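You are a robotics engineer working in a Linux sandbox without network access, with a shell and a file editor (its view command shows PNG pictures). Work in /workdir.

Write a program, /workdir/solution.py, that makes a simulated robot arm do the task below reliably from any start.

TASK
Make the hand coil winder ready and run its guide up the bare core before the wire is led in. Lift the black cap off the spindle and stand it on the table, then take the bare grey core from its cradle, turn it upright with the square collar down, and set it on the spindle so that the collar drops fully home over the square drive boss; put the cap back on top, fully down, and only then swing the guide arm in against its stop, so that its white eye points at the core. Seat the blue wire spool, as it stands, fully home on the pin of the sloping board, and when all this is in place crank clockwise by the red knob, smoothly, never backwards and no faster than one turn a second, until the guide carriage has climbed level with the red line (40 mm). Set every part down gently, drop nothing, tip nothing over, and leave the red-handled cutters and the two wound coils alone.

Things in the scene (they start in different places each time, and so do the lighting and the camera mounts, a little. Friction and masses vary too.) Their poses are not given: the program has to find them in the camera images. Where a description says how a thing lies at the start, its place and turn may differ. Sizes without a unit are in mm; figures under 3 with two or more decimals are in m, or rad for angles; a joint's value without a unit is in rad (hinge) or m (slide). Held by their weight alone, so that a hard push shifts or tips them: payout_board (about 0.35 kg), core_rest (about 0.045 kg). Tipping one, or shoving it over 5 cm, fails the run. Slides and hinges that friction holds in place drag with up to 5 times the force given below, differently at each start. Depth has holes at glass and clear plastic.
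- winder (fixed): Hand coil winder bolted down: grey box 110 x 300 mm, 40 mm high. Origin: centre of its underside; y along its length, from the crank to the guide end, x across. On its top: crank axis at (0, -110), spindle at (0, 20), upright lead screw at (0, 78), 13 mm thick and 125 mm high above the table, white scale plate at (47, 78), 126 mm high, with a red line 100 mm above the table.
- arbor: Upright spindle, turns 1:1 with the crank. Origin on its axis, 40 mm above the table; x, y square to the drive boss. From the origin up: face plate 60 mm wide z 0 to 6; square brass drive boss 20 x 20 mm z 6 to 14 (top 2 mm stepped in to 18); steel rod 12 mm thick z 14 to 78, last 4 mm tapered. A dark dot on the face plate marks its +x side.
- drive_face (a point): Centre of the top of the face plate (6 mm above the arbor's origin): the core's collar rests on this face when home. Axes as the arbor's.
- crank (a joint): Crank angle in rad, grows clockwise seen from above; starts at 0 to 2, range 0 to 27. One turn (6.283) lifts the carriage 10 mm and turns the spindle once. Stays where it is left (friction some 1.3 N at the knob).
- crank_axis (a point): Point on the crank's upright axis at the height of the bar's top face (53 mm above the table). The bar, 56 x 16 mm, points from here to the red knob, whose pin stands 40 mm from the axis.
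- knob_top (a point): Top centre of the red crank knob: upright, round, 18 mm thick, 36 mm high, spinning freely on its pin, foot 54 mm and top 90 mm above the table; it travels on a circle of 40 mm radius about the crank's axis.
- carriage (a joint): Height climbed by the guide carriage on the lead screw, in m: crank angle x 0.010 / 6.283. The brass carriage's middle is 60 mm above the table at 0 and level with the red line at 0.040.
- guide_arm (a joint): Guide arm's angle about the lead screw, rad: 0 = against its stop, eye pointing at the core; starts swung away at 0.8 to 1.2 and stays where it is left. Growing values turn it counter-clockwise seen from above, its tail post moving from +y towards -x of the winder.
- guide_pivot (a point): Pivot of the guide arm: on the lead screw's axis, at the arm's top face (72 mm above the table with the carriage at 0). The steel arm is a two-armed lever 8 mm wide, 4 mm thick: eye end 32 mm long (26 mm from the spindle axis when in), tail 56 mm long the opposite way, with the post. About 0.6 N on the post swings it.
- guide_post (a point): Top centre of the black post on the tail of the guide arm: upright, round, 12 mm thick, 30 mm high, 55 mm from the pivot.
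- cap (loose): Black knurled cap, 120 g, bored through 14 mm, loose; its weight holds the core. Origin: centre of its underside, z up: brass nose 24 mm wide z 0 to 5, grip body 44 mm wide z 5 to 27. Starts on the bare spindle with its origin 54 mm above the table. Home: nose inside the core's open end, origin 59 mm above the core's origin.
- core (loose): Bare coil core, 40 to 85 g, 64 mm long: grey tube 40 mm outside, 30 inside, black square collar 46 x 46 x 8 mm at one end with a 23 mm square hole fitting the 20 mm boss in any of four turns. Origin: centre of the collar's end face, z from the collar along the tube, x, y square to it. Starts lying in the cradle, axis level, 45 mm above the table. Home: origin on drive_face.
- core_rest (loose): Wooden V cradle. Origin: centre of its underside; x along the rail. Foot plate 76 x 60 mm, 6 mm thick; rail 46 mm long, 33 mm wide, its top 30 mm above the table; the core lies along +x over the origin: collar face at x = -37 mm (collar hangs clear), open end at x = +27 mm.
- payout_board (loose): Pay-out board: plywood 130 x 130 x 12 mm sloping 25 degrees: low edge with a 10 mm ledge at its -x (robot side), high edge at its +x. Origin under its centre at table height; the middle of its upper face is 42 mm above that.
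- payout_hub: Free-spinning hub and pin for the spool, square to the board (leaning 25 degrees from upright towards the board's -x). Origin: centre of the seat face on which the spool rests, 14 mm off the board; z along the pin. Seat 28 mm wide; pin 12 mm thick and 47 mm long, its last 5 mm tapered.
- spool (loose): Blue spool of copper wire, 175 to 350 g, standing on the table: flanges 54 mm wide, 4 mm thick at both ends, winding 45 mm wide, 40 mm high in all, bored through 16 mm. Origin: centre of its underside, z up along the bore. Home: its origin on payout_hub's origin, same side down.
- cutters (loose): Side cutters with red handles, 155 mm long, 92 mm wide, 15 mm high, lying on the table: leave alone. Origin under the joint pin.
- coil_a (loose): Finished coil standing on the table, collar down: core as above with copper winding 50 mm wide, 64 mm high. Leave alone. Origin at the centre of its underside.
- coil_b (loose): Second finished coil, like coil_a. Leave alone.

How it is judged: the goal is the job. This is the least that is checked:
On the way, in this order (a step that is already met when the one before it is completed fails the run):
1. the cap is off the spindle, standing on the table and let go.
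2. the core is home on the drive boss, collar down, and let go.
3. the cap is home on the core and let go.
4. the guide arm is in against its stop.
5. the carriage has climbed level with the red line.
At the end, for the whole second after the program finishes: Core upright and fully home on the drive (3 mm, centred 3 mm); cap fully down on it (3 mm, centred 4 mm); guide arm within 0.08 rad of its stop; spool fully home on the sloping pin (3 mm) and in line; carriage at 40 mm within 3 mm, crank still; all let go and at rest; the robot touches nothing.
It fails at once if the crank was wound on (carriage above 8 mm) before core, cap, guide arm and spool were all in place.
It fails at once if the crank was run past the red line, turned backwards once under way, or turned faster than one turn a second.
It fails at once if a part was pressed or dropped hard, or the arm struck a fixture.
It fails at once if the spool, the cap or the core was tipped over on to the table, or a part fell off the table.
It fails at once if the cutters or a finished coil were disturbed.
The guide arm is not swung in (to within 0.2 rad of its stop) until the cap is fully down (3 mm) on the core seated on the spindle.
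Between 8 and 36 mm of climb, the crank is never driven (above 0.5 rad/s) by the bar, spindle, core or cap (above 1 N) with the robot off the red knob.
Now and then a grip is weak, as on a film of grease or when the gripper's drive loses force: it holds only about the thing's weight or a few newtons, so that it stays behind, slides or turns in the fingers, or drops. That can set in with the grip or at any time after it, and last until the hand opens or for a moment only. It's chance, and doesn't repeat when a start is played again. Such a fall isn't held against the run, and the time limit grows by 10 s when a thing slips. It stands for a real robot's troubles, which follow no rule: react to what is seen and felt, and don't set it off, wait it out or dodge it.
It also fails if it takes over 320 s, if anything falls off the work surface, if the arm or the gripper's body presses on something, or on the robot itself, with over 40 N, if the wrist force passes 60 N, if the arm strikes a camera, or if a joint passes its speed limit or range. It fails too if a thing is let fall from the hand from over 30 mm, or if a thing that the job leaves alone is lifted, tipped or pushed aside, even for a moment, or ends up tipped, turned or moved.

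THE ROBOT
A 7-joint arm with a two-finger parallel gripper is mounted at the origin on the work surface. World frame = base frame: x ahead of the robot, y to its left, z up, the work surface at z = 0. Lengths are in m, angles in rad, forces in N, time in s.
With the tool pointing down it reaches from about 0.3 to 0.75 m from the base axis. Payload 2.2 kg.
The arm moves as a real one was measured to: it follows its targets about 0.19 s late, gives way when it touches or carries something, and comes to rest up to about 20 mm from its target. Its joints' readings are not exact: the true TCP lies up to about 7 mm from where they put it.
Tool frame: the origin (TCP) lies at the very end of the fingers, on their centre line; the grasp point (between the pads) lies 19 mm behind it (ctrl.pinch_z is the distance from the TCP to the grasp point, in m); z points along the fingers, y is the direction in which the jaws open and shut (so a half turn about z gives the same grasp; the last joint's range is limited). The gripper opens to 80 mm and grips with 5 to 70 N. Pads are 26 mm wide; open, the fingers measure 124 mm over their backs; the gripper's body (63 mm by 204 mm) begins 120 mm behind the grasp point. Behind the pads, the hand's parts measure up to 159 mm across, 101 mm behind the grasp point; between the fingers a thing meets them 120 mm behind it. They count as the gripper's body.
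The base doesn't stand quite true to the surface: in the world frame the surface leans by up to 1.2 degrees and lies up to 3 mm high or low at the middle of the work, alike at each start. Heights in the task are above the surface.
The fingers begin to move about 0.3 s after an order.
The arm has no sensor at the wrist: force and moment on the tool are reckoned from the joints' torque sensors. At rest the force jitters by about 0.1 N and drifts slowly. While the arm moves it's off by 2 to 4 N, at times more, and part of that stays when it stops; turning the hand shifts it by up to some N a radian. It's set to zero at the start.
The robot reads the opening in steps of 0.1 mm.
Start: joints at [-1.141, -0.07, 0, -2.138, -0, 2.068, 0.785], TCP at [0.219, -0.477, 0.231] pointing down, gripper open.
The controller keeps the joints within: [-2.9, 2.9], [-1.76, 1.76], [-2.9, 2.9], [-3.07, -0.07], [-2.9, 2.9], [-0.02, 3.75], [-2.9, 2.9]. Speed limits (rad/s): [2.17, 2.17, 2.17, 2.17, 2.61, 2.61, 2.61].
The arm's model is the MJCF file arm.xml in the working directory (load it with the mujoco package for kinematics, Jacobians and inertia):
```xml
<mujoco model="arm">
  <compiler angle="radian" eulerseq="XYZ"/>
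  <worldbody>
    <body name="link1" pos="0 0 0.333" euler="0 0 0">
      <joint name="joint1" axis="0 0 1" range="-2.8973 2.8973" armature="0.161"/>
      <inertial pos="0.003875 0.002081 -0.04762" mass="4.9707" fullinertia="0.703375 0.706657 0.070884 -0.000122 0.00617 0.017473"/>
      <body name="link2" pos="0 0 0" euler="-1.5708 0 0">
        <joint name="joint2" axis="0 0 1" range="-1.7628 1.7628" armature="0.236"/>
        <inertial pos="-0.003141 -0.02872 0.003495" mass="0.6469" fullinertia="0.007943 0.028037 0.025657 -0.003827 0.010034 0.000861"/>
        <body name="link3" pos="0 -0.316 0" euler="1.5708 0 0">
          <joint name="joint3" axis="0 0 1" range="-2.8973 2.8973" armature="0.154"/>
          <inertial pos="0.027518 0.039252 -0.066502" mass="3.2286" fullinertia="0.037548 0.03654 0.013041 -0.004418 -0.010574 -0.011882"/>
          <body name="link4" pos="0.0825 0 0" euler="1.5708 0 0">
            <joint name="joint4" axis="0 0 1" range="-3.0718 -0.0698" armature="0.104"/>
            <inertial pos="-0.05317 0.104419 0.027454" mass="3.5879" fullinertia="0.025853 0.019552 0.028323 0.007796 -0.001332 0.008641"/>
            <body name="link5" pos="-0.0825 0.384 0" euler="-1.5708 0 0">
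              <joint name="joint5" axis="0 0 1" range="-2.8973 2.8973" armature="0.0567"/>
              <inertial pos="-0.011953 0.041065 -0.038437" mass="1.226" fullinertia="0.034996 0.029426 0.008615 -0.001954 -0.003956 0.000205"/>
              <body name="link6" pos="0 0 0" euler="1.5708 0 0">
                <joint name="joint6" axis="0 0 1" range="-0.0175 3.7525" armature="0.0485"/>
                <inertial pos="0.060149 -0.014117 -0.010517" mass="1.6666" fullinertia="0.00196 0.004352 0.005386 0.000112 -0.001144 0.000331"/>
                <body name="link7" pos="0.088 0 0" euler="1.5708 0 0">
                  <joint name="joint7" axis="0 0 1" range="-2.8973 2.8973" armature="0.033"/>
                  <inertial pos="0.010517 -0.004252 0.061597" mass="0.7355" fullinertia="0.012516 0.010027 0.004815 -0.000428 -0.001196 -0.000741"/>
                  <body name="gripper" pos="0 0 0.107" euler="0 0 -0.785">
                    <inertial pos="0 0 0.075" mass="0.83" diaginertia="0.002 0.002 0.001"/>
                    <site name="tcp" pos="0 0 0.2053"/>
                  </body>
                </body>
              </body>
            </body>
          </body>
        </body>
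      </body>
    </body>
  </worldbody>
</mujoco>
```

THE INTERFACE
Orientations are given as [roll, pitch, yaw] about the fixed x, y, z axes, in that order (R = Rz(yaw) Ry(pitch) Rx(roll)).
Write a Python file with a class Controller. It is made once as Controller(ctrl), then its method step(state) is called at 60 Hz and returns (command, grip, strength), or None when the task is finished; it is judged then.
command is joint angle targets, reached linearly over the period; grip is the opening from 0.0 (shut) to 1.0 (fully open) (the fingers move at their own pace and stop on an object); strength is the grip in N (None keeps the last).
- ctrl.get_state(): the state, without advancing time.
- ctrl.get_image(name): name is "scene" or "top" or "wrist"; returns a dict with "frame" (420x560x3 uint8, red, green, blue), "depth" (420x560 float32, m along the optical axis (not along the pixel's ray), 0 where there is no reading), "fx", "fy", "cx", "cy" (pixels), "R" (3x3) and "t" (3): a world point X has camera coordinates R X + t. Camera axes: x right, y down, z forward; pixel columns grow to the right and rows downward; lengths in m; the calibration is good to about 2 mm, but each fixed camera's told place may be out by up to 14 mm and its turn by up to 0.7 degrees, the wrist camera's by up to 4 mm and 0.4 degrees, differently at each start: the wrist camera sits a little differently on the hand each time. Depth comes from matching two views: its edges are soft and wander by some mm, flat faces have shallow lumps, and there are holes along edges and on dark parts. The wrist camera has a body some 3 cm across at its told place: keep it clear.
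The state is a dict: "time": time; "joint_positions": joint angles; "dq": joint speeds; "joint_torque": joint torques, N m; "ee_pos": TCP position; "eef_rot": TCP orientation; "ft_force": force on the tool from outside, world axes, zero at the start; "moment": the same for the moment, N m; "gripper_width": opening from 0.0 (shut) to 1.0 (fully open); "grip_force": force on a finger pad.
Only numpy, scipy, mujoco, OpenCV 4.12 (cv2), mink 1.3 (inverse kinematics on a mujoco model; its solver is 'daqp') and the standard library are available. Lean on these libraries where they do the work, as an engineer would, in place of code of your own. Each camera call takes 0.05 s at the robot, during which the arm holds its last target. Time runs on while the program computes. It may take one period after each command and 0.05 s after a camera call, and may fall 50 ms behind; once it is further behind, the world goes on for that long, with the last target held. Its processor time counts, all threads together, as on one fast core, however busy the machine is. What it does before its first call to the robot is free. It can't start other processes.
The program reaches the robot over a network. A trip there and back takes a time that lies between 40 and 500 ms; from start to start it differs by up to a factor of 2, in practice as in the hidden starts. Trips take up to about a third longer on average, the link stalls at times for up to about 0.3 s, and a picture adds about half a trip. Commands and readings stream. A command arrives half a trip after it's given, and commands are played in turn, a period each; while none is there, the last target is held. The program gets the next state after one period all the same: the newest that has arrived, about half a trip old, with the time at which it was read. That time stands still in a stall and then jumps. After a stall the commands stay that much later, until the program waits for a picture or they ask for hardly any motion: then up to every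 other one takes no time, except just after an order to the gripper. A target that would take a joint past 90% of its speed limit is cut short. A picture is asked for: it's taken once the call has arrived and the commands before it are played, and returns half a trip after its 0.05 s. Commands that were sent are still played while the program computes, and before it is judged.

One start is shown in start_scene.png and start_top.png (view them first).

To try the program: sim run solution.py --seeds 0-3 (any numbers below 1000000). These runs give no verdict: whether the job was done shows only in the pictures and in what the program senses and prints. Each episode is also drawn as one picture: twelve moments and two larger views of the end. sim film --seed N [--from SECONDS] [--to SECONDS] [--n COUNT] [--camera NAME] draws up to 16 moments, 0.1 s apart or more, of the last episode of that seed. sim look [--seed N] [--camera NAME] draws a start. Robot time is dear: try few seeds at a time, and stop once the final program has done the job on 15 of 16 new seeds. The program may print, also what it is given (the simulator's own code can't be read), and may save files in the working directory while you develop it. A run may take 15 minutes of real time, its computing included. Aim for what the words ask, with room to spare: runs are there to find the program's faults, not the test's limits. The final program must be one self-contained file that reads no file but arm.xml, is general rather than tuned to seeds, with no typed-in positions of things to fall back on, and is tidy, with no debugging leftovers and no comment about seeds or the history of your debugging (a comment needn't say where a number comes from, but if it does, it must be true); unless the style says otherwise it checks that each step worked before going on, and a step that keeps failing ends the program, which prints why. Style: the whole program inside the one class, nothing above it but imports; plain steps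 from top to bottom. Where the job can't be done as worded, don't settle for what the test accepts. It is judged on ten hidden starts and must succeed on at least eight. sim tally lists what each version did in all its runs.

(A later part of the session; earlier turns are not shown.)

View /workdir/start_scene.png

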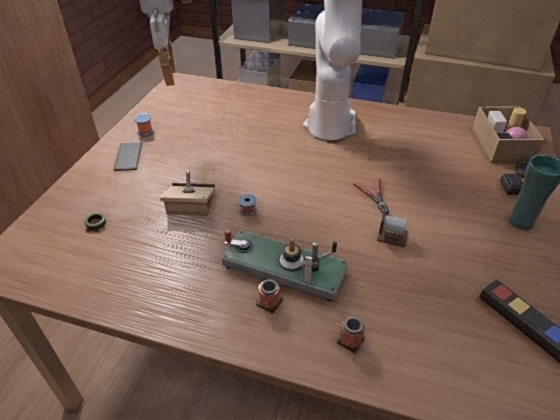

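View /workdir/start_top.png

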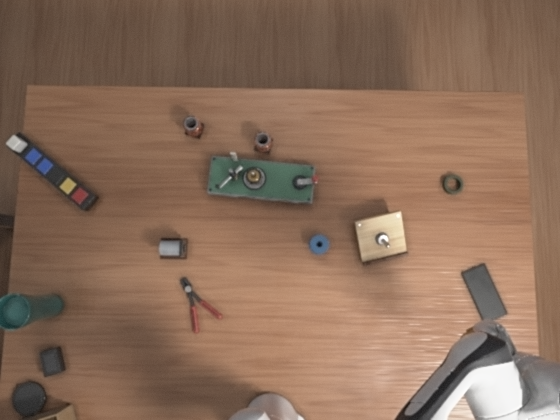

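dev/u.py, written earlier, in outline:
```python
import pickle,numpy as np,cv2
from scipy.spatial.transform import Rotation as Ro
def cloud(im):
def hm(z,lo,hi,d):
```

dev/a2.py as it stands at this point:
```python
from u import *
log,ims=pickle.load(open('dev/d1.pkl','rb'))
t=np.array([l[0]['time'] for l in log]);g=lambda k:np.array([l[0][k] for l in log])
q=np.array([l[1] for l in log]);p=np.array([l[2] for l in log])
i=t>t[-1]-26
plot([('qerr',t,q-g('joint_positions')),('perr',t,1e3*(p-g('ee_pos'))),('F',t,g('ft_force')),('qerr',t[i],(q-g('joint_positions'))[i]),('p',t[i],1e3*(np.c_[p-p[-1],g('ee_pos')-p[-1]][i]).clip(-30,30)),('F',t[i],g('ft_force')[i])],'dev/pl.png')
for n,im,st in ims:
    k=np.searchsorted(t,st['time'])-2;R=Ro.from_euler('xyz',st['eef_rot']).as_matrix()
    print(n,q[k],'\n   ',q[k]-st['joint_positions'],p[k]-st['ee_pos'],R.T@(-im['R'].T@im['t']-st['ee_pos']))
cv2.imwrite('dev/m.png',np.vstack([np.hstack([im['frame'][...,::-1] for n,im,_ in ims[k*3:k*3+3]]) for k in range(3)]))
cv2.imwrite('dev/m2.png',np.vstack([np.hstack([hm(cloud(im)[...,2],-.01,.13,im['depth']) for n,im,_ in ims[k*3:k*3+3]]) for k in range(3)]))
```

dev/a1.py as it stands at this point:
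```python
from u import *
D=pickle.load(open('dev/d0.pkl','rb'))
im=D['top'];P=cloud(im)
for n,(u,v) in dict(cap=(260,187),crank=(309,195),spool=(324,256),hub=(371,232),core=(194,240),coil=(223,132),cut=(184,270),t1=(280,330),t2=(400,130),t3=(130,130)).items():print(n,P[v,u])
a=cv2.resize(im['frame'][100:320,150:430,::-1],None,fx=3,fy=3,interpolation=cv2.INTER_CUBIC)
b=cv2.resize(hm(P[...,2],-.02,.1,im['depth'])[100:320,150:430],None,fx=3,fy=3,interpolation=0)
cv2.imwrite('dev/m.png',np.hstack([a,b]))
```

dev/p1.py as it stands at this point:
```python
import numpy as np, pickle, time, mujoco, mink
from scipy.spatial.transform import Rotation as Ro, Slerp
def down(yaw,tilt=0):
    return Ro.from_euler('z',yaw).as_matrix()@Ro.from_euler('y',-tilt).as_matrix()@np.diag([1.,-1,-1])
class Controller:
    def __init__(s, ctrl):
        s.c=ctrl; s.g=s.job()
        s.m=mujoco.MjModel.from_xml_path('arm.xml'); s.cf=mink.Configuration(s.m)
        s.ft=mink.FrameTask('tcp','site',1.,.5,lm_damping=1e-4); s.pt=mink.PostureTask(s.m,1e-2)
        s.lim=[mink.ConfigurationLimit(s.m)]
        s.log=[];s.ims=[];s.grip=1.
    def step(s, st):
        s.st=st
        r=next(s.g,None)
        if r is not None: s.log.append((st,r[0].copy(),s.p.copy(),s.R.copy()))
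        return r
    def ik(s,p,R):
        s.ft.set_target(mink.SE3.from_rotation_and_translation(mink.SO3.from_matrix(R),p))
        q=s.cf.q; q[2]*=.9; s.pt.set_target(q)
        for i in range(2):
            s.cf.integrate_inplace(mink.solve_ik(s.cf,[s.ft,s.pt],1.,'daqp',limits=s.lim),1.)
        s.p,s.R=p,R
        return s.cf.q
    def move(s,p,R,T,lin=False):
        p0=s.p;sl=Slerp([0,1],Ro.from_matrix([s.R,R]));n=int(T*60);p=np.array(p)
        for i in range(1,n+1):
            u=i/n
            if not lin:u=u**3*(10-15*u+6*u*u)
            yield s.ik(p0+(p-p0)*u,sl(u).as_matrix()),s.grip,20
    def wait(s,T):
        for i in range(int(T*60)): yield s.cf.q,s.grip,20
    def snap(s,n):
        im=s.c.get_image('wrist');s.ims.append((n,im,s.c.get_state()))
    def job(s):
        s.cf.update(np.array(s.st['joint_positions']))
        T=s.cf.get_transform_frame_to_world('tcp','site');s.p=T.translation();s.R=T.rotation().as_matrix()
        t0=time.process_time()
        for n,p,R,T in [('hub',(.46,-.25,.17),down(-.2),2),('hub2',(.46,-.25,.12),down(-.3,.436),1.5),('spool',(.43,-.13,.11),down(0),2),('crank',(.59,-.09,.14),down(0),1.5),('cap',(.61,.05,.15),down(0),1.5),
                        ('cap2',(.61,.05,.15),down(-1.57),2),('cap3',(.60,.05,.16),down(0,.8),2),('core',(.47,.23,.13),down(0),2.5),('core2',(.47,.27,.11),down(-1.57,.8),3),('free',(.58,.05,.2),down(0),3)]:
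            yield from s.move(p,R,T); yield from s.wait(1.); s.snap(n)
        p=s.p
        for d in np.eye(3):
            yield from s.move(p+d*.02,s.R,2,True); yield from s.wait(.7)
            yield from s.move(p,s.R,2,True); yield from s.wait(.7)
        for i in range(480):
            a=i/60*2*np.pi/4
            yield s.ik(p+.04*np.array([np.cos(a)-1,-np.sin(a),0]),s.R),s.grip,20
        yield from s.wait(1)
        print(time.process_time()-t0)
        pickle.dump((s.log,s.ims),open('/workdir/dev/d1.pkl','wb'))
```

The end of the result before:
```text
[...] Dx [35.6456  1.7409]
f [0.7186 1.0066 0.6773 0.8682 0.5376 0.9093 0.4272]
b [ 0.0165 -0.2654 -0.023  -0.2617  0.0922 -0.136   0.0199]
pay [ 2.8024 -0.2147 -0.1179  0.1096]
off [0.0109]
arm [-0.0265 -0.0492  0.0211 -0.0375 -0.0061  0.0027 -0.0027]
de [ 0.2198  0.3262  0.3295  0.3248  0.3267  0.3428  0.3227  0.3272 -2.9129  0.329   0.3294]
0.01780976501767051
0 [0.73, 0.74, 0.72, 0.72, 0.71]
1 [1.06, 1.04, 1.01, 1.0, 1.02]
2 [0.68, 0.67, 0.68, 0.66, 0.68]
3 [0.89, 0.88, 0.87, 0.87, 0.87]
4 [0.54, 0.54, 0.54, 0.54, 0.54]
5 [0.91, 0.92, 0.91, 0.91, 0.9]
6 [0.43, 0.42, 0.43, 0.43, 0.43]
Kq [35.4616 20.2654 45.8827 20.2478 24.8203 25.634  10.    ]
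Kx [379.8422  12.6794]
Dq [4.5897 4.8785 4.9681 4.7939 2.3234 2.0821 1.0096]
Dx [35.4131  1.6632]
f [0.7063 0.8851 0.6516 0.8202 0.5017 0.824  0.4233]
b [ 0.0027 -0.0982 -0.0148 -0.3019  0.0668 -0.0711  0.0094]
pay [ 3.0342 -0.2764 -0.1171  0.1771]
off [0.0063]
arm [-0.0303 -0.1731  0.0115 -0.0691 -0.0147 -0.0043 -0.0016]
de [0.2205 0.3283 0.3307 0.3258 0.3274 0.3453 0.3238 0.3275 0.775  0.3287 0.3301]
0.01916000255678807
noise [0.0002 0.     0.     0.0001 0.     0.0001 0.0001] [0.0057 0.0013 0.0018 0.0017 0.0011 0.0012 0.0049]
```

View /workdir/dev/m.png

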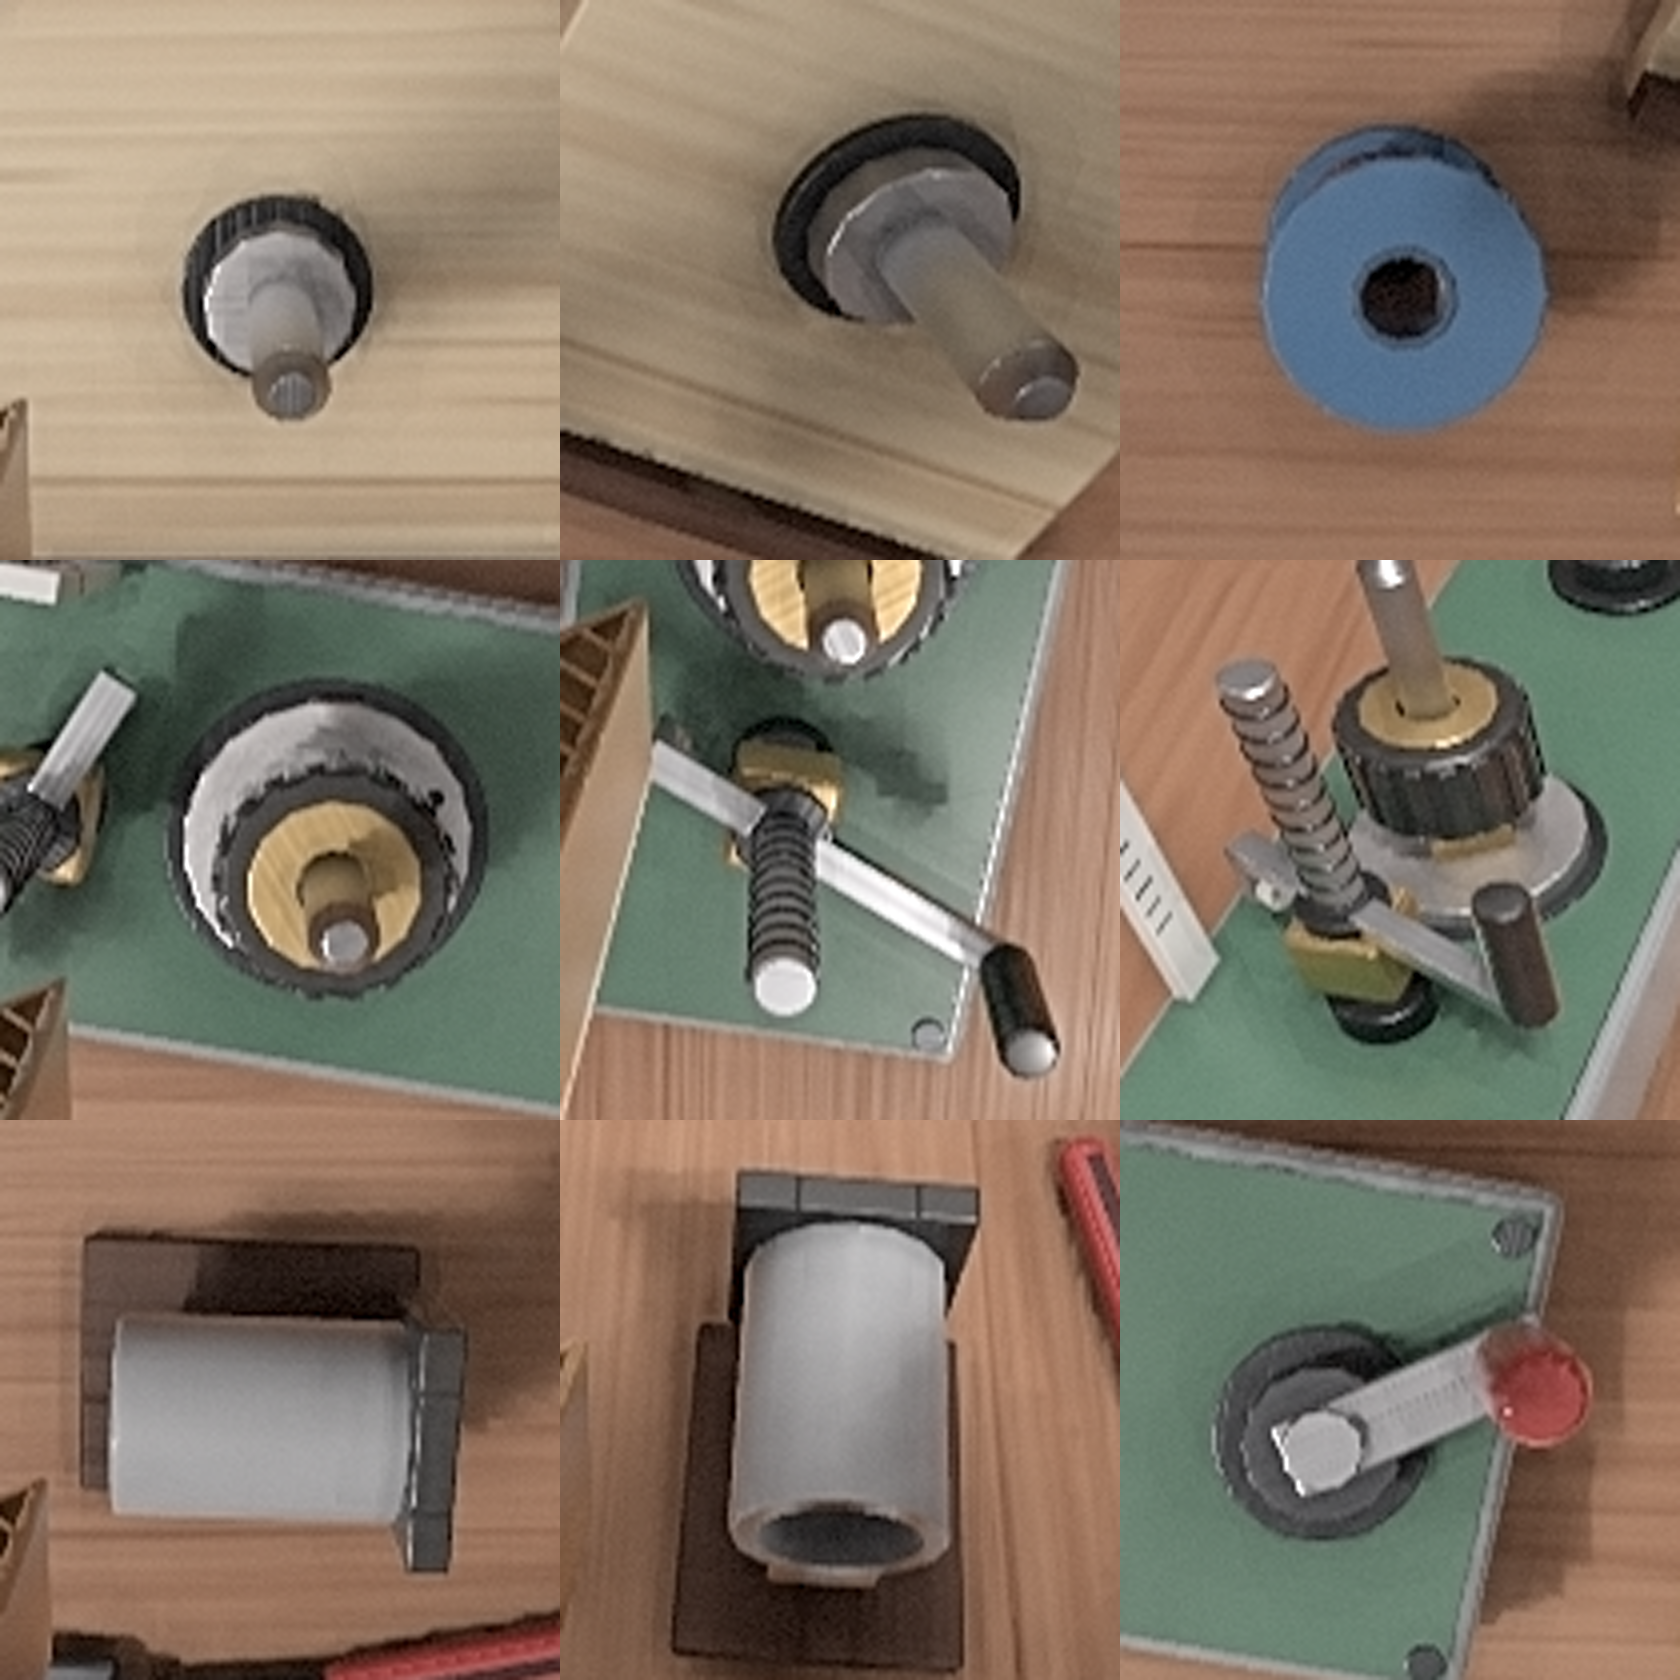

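```bash
cd /workdir; cat > dev/rep.py <<'E'
"""offline replica of the arm, from the identified model"""
from u import *
import mujoco, collections
class Rep:
    def __init__(s,seed=0,var=.1,delay=.33):
        r=s.r=np.random.default_rng(seed);v=lambda n:1+var*r.uniform(-1,1,n)
        s.m=mujoco.MjModel.from_xml_path('arm.xml');s.m.opt.timestep=1/960;s.m.opt.gravity[:]=0;s.d=mujoco.MjData(s.m)
        s.Kq=np.array([36.5,27,47.6,21.8,26.6,28.7,10])*v(7);s.Dq=np.array([4.7,6.1,5.15,5.1,2.55,2.4,1])*v(7)
        s.m.dof_frictionloss[:]=np.array([.72,1.01,.68,.87,.54,.91,.43])*v(7);s.m.dof_damping[:]=s.Dq;s.m.dof_solimp[:,:2]=.999;s.m.dof_solref[:,0]=.003
        s.b=np.array([0,-.26,0,-.26,.09,-.13,.02])+r.normal(0,.05,7);s.load=2.8
        s.d.qpos[:]=[-1.141,-.07,0,-2.138,0,2.068,.785];s.last=s.d.qpos.copy();s.Q=collections.deque([s.last]*int(delay*60));mujoco.mj_forward(s.m,s.d);s.pinch_z=.0189;s.w=1.
    def get_state(s):
        d=s.d;mujoco.mj_kinematics(s.m,d)
        return dict(time=d.time,joint_positions=d.qpos+s.r.normal(0,5e-5,7),dq=d.qvel+s.r.normal(0,.002,7),ee_pos=d.site_xpos[0].copy(),eef_rot=Ro.from_matrix(d.site_xmat[0].reshape(3,3)).as_euler('xyz'),ft_force=np.zeros(3),gripper_width=s.w,grip_force=0.)
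    def step(s,c):
        s.Q.append(np.array(c));c=s.Q.popleft();c=s.last+np.clip(c-s.last,-.033,.033);m,d=s.m,s.d;b=m.body('gripper').id;J=np.zeros((6,7))
        for i in range(16):
            mujoco.mj_jac(m,d,J[:3],J[3:],d.xpos[b].copy(),b);e=s.last+(c-s.last)*(i+1)/16-d.qpos
            d.qfrc_applied[:]=s.Kq*e+J.T@(np.repeat([383,12.9],3)*(J@e)-np.repeat([35.6,1.74],3)*(J@d.qvel))-s.b-J[2]*s.load
            mujoco.mj_step(m,d)
        s.last=c
E
cat > dev/sv.py <<'E'
from rep import *
import sys
src=open('dev/p1.py').read();exec(src)
class C(Controller):
    KQ=np.array([36.5,27,47.6,21.8,26.6,28.7,10]);DQ=np.array([4.7,6.1,5.15,5.1,2.55,2.4,1]);F=np.array([.72,1.01,.68,.87,.54,.91,.43])
    def servo(s,qr):
        if not hasattr(s,'h'): s.h=collections.deque([qr]*50,50);s.s=np.zeros(7);s.i=np.zeros(7)
        v=(qr-s.h[-1])*60;a=(qr-2*s.h[-2]+s.h[-4])*900;s.h.append(qr)
        q=s.st['joint_positions'];J=np.zeros((6,7));d=s.cf.data;b=s.m.body('gripper').id
        mujoco.mj_jac(s.m,d,J[:3],J[3:],d.xpos[b].copy(),b)
        K=np.diag(s.KQ)+J.T@(np.repeat([383,12.9],3)[:,None]*J);D=np.diag(s.DQ)+J.T@(np.repeat([35.6,1.74],3)[:,None]*J)
        E=np.array(s.h)[:-8]-q;e=E[np.argmin(((E@K)*E).sum(1))]
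        want=v+GAIN*e
        s.s=np.clip(s.s+np.clip(want/W,-1,1)*.25*(abs(want)>DB),-1,1)
        s.i+=KI*K@np.clip(e,-.02,.02)/60
        Ma=np.zeros(7);mujoco.mj_mulM(s.m,d,Ma,a)
        return qr+np.linalg.solve(K,D@v+AL*s.F*s.s+s.i+J[2]*2.8)
    def job(s):
        s.cf.update(np.array(s.st['joint_positions']))
        T=s.cf.get_transform_frame_to_world('tcp','site');s.p=T.translation();s.R=T.rotation().as_matrix()
        yield from s.move((.46,-.25,.17),down(-.2),2);yield from s.wait(2)
        yield from s.move((.6,.05,.17),down(0),2);yield from s.wait(2)
        yield from s.move((.603,.048,.17),down(0),.5);yield from s.wait(2)
        yield from s.move((.603,.048,.09),down(0),3);yield from s.wait(1.5)
        yield from s.move((.603,.048,.17),down(0),2);yield from s.wait(1.5)
        yield from s.move((.57,.03,.17),down(0),1);yield from s.wait(1.5)
        p=s.p
        for i in range(480):
            a=i/60*2*np.pi/4*min(1,i/60)
            yield s.ik(p+.04*np.array([np.cos(a)-1,-np.sin(a),0]),s.R),s.grip,20
        yield from s.wait(2)
out=[]
for GAIN,W,DB,KI,AL,seed,dl in [(2,.004,.0006,1.,.9,0,.33),(2,.004,.0006,1.,.9,1,.55),(2,.004,.0006,1.,.9,2,.2),(2,.004,.0006,1.3,.8,0,.33),(2,.004,.0006,1.3,.8,1,.55),(2,.004,.0006,.7,1,0,.33)]:
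    r=Rep(seed,.12,dl);c=C(r);P=[];Pm=[];A=[]
    while (o:=c.step(r.get_state())) is not None:
        r.step(c.servo(o[0]));P.append(c.p);Pm.append(c.st['ee_pos'])
    P,Pm=np.array(P),np.array(Pm);n=int(dl*60)+1
    out.append((str((GAIN,W,DB,KI,AL,seed,dl)),np.arange(len(P)-n)/60,(1e3*(Pm[n:]-P[:-n])).clip(-4,4)))
plot(out,'dev/pl.png')
E
time python dev/sv.py
cat > dev/a4.py <<'E'
from u import *
D=pickle.load(open('dev/d0.pkl','rb'))
for n in('top','scene'):
    P=cloud(D[n]);P=P[D[n]['depth']>0];k=(P[:,1]>.5)&(P[:,2]>.03)&(P[:,0]>.15)&(P[:,0]<.5)&(P[:,1]<.9)&(P[:,2]<.5);print(n,np.percentile(P[k],[1,10,50,90,99],axis=0))
log,ims=pickle.load(open('dev/d1.pkl','rb'))
L=[]
for n,im,st in ims:
    R=Ro.from_euler('xyz',st['eef_rot']).as_matrix();P=(cloud(im)-st['ee_pos'])@R
    L.append(P[(im['depth']>0)&(P[...,2]<.006)])
P=np.vstack(L[:3])
for z in np.arange(0,-.13,-.01):
  for sg in(-1,1):
    k=(abs(P[:,2]-z)<.001)&(P[:,1]*sg>0)&(abs(P[:,0])<.04)
    if k.sum()>5:print(round(z,3),sg,np.percentile(P[k,0],[1,50,99])*1e3,np.percentile(abs(P[k,1]),[1,50,99])*1e3)
im=ims[0][1];st=ims[0][2];R=Ro.from_euler('xyz',st['eef_rot']).as_matrix()
f=cv2.resize(im['frame'][200:,100:500,::-1],None,fx=4,fy=4,interpolation=cv2.INTER_CUBIC)
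for y in(-.04,.04):
  for x in(-.013,0,.013):
    for z in np.arange(0,-.11,-.01):
        X=im['R']@(R@[x,y,z]+st['ee_pos'])+im['t'];u,v=X[0]/X[2]*im['fx']+im['cx'],X[1]/X[2]*im['fy']+im['cy']
        cv2.circle(f,(int((u-100+.5)*4),int((v-200+.5)*4)),2,(0,255,0),-1)
cv2.imwrite('dev/m.png',f)
E
python dev/a4.py
```

View /workdir/dev/pl.png

View /workdir/dev/m.png

```text
top [[0.2684 0.5846 0.0324]
 [0.2828 0.5902 0.0612]
 [0.3098 0.6189 0.1555]
 [0.3365 0.6607 0.1749]
 [0.348  0.6721 0.185 ]]
scene [[0.1577 0.5873 0.0314]
 [0.2597 0.5936 0.0407]
 [0.3236 0.6158 0.1442]
 [0.3356 0.6473 0.1908]
 [0.3412 0.6628 0.1974]]
0.0 -1 [-34.4626  -0.725    9.0317] [ 40.2479  41.1468 107.1106]
0.0 1 [-28.8267  -4.0345   8.5146] [40.9461 42.2008 86.2682]
-0.01 -1 [-19.6293   8.3857  10.4637] [39.6761 41.5989 67.0547]
-0.01 1 [-25.5665   0.9406  10.1585] [39.5545 40.7325 93.7044]
-0.02 -1 [-19.6146   8.0803  10.3908] [39.4118 43.2971 73.0291]
-0.02 1 [-27.2559   1.868   10.7871] [39.6185 40.5692 85.8364]
-0.03 -1 [-27.7583   8.3146  10.7963] [39.4565 44.9562 77.9475]
-0.03 1 [-26.4508   6.571   11.2093] [39.2369 40.4099 73.9736]
-0.04 -1 [-27.2362   8.6868  10.4038] [39.1686 47.9979 73.5932]
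-0.04 1 [-24.7445   6.9917  10.9371] [39.2526 40.8877 75.3678]
-0.05 -1 [-21.375    8.7892  10.7448] [38.9475 45.7878 72.3316]
-0.05 1 [-20.2374   7.3898  10.9889] [39.7901 41.2609 72.5204]
-0.06 -1 [-20.7233   9.36    10.8994] [39.1323 51.7166 77.9829]
-0.06 1 [-15.9033   8.8514  11.472 ] [39.7326 44.3343 75.5627]
-0.07 -1 [-17.5943   9.3116  10.8426] [39.0877 51.4461 81.3154]
-0.07 1 [-19.618    8.788   11.3207] [39.8999 42.2096 75.8216]
-0.08 -1 [-15.168    9.6755  11.1194] [39.0885 53.5036 82.1982]
-0.08 1 [-16.3626   9.4294  11.7024] [39.7283 49.0192 72.4696]
-0.09 -1 [-18.5383   9.6734  11.1092] [38.9482 53.3578 85.1104]
-0.09 1 [-17.0314   8.2896  11.5605] [39.6616 41.0896 64.5147]
-0.1 -1 [-11.4279   9.6464  10.9791] [39.111  55.656  79.8358]
-0.1 1 [-13.4877   9.2381  11.5562] [39.8335 41.4013 58.2056]
-0.11 -1 [-4.4507  9.7273 11.1323] [39.0002 55.5667 77.2794]
-0.11 1 [-6.4262  9.1097 11.6346] [39.8086 41.3979 50.5103]
-0.12 -1 [ 4.1223 10.3368 11.4545] [39.0579 56.978  77.5008]
-0.12 1 [ 2.9203  7.9397 11.5822] [39.7109 40.9235 42.8424]

real	0m19.470s
user	0m19.649s
sys	0m0.372s
```

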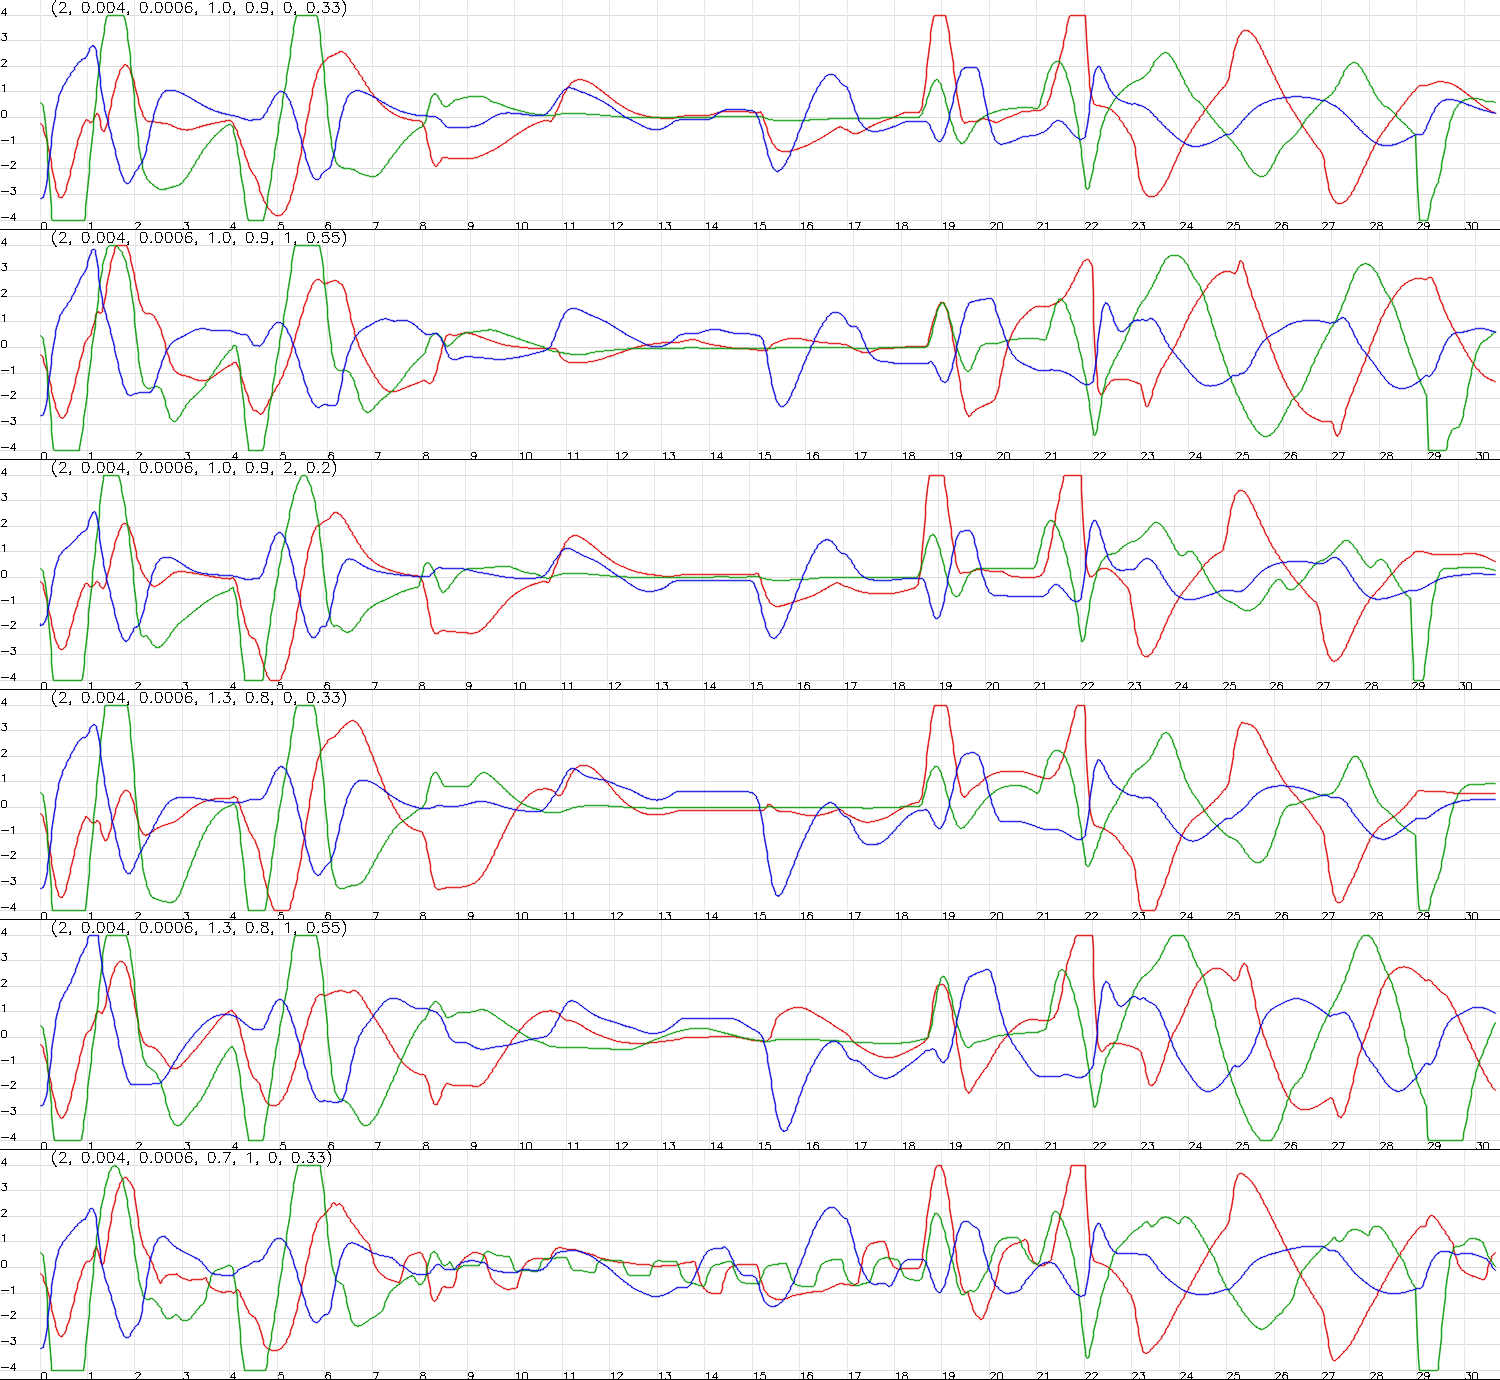

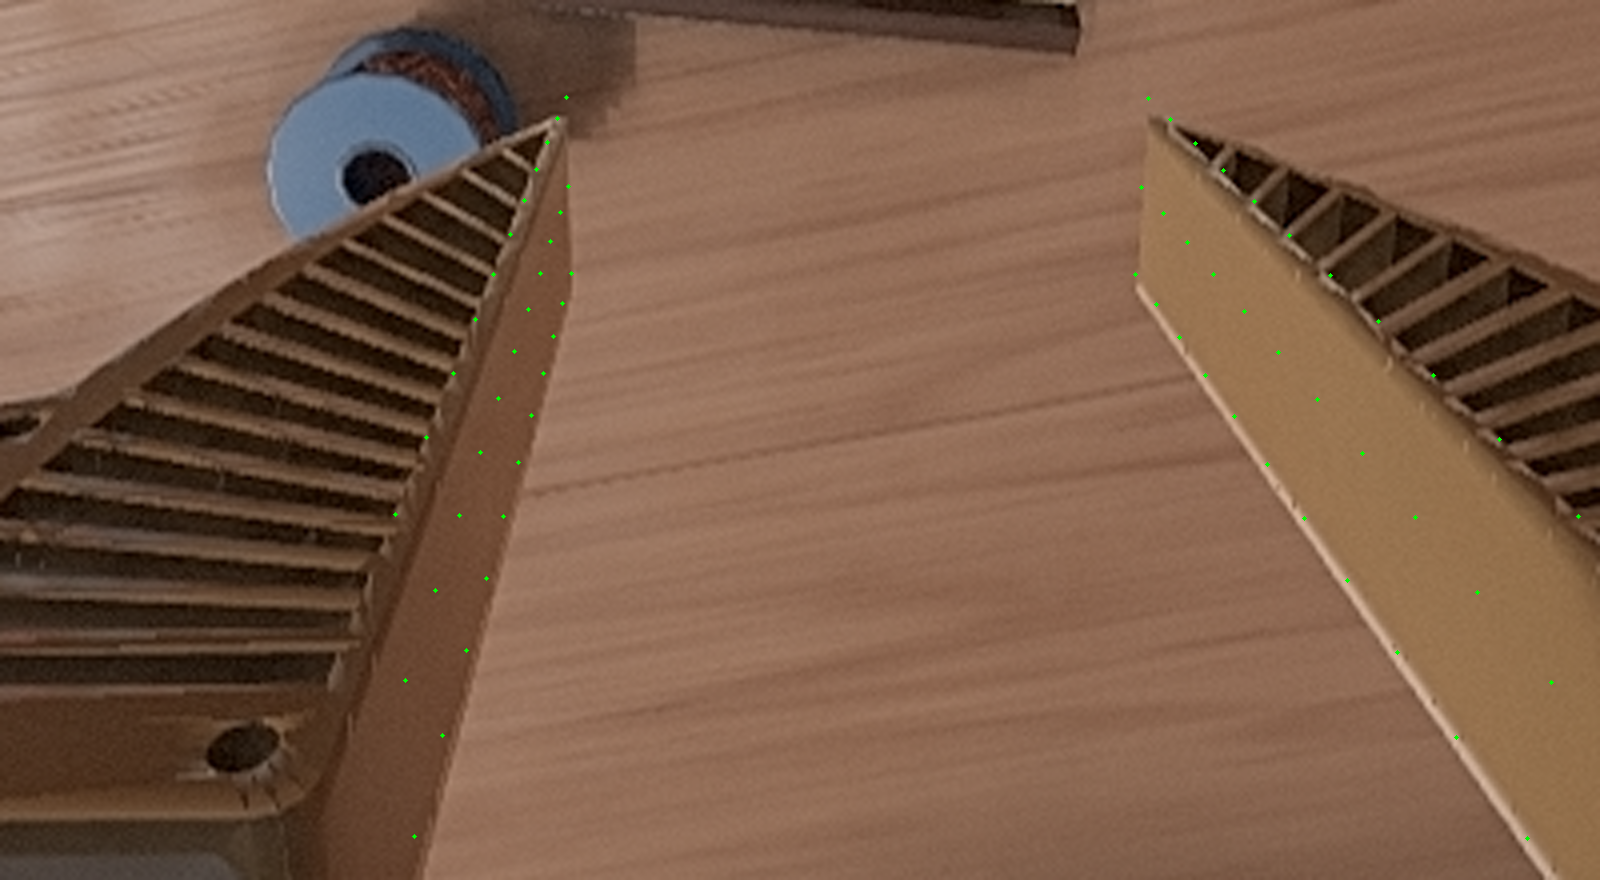

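```bash
cd /workdir; cat > dev/p2.py <<'E'
import numpy as np, pickle, time, os
class Controller:
    def __init__(s, ctrl): s.c=ctrl
    def step(s, st):
        D={'st':st};t=[]
        for n in ('wrist','top'):
            D[n]=s.c.get_image(n); t.append(s.c.get_state()['time'])
        print(t[1]-t[0])
        pickle.dump(D,open('/workdir/dev/start_%d.pkl'%int(time.time()*1e3),'wb'))
E
time sim run dev/p2.py --seeds 1-10 | grep -v -e peaks -e printed -e drawn
cat > dev/a5.py <<'E'
from u import *
import glob
o=[]
for f in sorted(glob.glob('dev/start_*.pkl')):
    D=pickle.load(open(f,'rb'));st=D['st'];R=Ro.from_euler('xyz',st['eef_rot']).as_matrix();im=D['wrist']
    P=(cloud(im)-st['ee_pos'])@R;P=P[(im['depth']>0)&(P[...,2]<.006)]
    k=(P[:,2]<-.02)&(P[:,2]>-.08)
    print(R.T@(-im['R'].T@im['t']-st['ee_pos']),im['fx'],im['cx'],im['cy'],np.percentile(P[k,0],90)*1e3,[np.median(P[k&(abs(P[:,0])<.006)&(abs(P[:,1]-s)<.006),1])*1e3 for s in(-.04,.04)])
    o.append(cv2.resize(D['top']['frame'][90:330,110:450,::-1],None,fx=1.25,fy=1.25))
o+=[o[0]*0]*2
cv2.imwrite('dev/m.png',np.vstack([np.hstack(o[k*4:k*4+4]) for k in range(3)]))
E
python dev/a5.py
```

View /workdir/dev/m.png

```text
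seed 1: ran (2.03 s)
    0.3667
seed 2: ran (1.99 s)
    0.35829999999999995
seed 3: ran (1.82 s)
    0.24999999999999997
seed 4: ran (1.92 s)
    0.3083
seed 5: ran (1.81 s)
    0.25839999999999996
seed 6: ran (1.79 s)
    0.25
seed 7: ran (1.77 s)
    0.24170000000000003
seed 8: ran (2.07 s)
    0.37499999999999994
seed 9: ran (2.01 s)
    0.35
seed 10: ran (1.89 s)
    0.29999999999999993
10 run
[ 0.0671 -0.0173 -0.184 ] 348.0617139760541 282.5254295756888 204.95259425677557 13.68393581384711 [np.float64(-40.76853197295461), np.float64(39.186735897463386)]
[ 0.067  -0.0173 -0.184 ] 348.0617139760541 282.5254295756888 204.95259425677557 13.015144540006485 [np.float64(-40.559267904241466), np.float64(39.14584356805251)]
[ 0.0671 -0.0173 -0.184 ] 348.0617139760541 282.5254295756888 204.95259425677557 11.067758322220628 [np.float64(-43.491342597497976), np.float64(36.427343994632366)]
[ 0.067  -0.0173 -0.184 ] 348.0617139760541 282.5254295756888 204.95259425677557 9.426988039003817 [np.float64(-40.38271384986912), np.float64(39.82483435355135)]
[ 0.067  -0.0173 -0.184 ] 348.0617139760541 282.5254295756888 204.95259425677557 15.449164569011048 [np.float64(-39.802763914782126), np.float64(40.19095877570137)]
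[ 0.0671 -0.0173 -0.184 ] 348.0617139760541 282.5254295756888 204.95259425677557 12.568742715944087 [np.float64(-39.55228234037221), np.float64(40.31112659006942)]
[ 0.0671 -0.0174 -0.184 ] 348.0617139760541 282.5254295756888 204.95259425677557 12.610573483612056 [np.float64(-41.70696459824439), np.float64(38.038077438494405)]
[ 0.067  -0.0174 -0.184 ] 348.0617139760541 282.5254295756888 204.95259425677557 11.705574052417138 [np.float64(-42.24938080204049), np.float64(37.50357069026227)]
[ 0.067  -0.0173 -0.184 ] 348.0617139760541 282.5254295756888 204.95259425677557 12.401669604539949 [np.float64(-39.076656392236316), np.float64(40.80025992187599)]
[ 0.067  -0.0173 -0.184 ] 348.0617139760541 282.5254295756888 204.95259425677557 10.65853532949063 [np.float64(-43.095811573132764), np.float64(36.44759076091695)]

real	0m25.271s
user	0m0.047s
sys	0m0.012s
```

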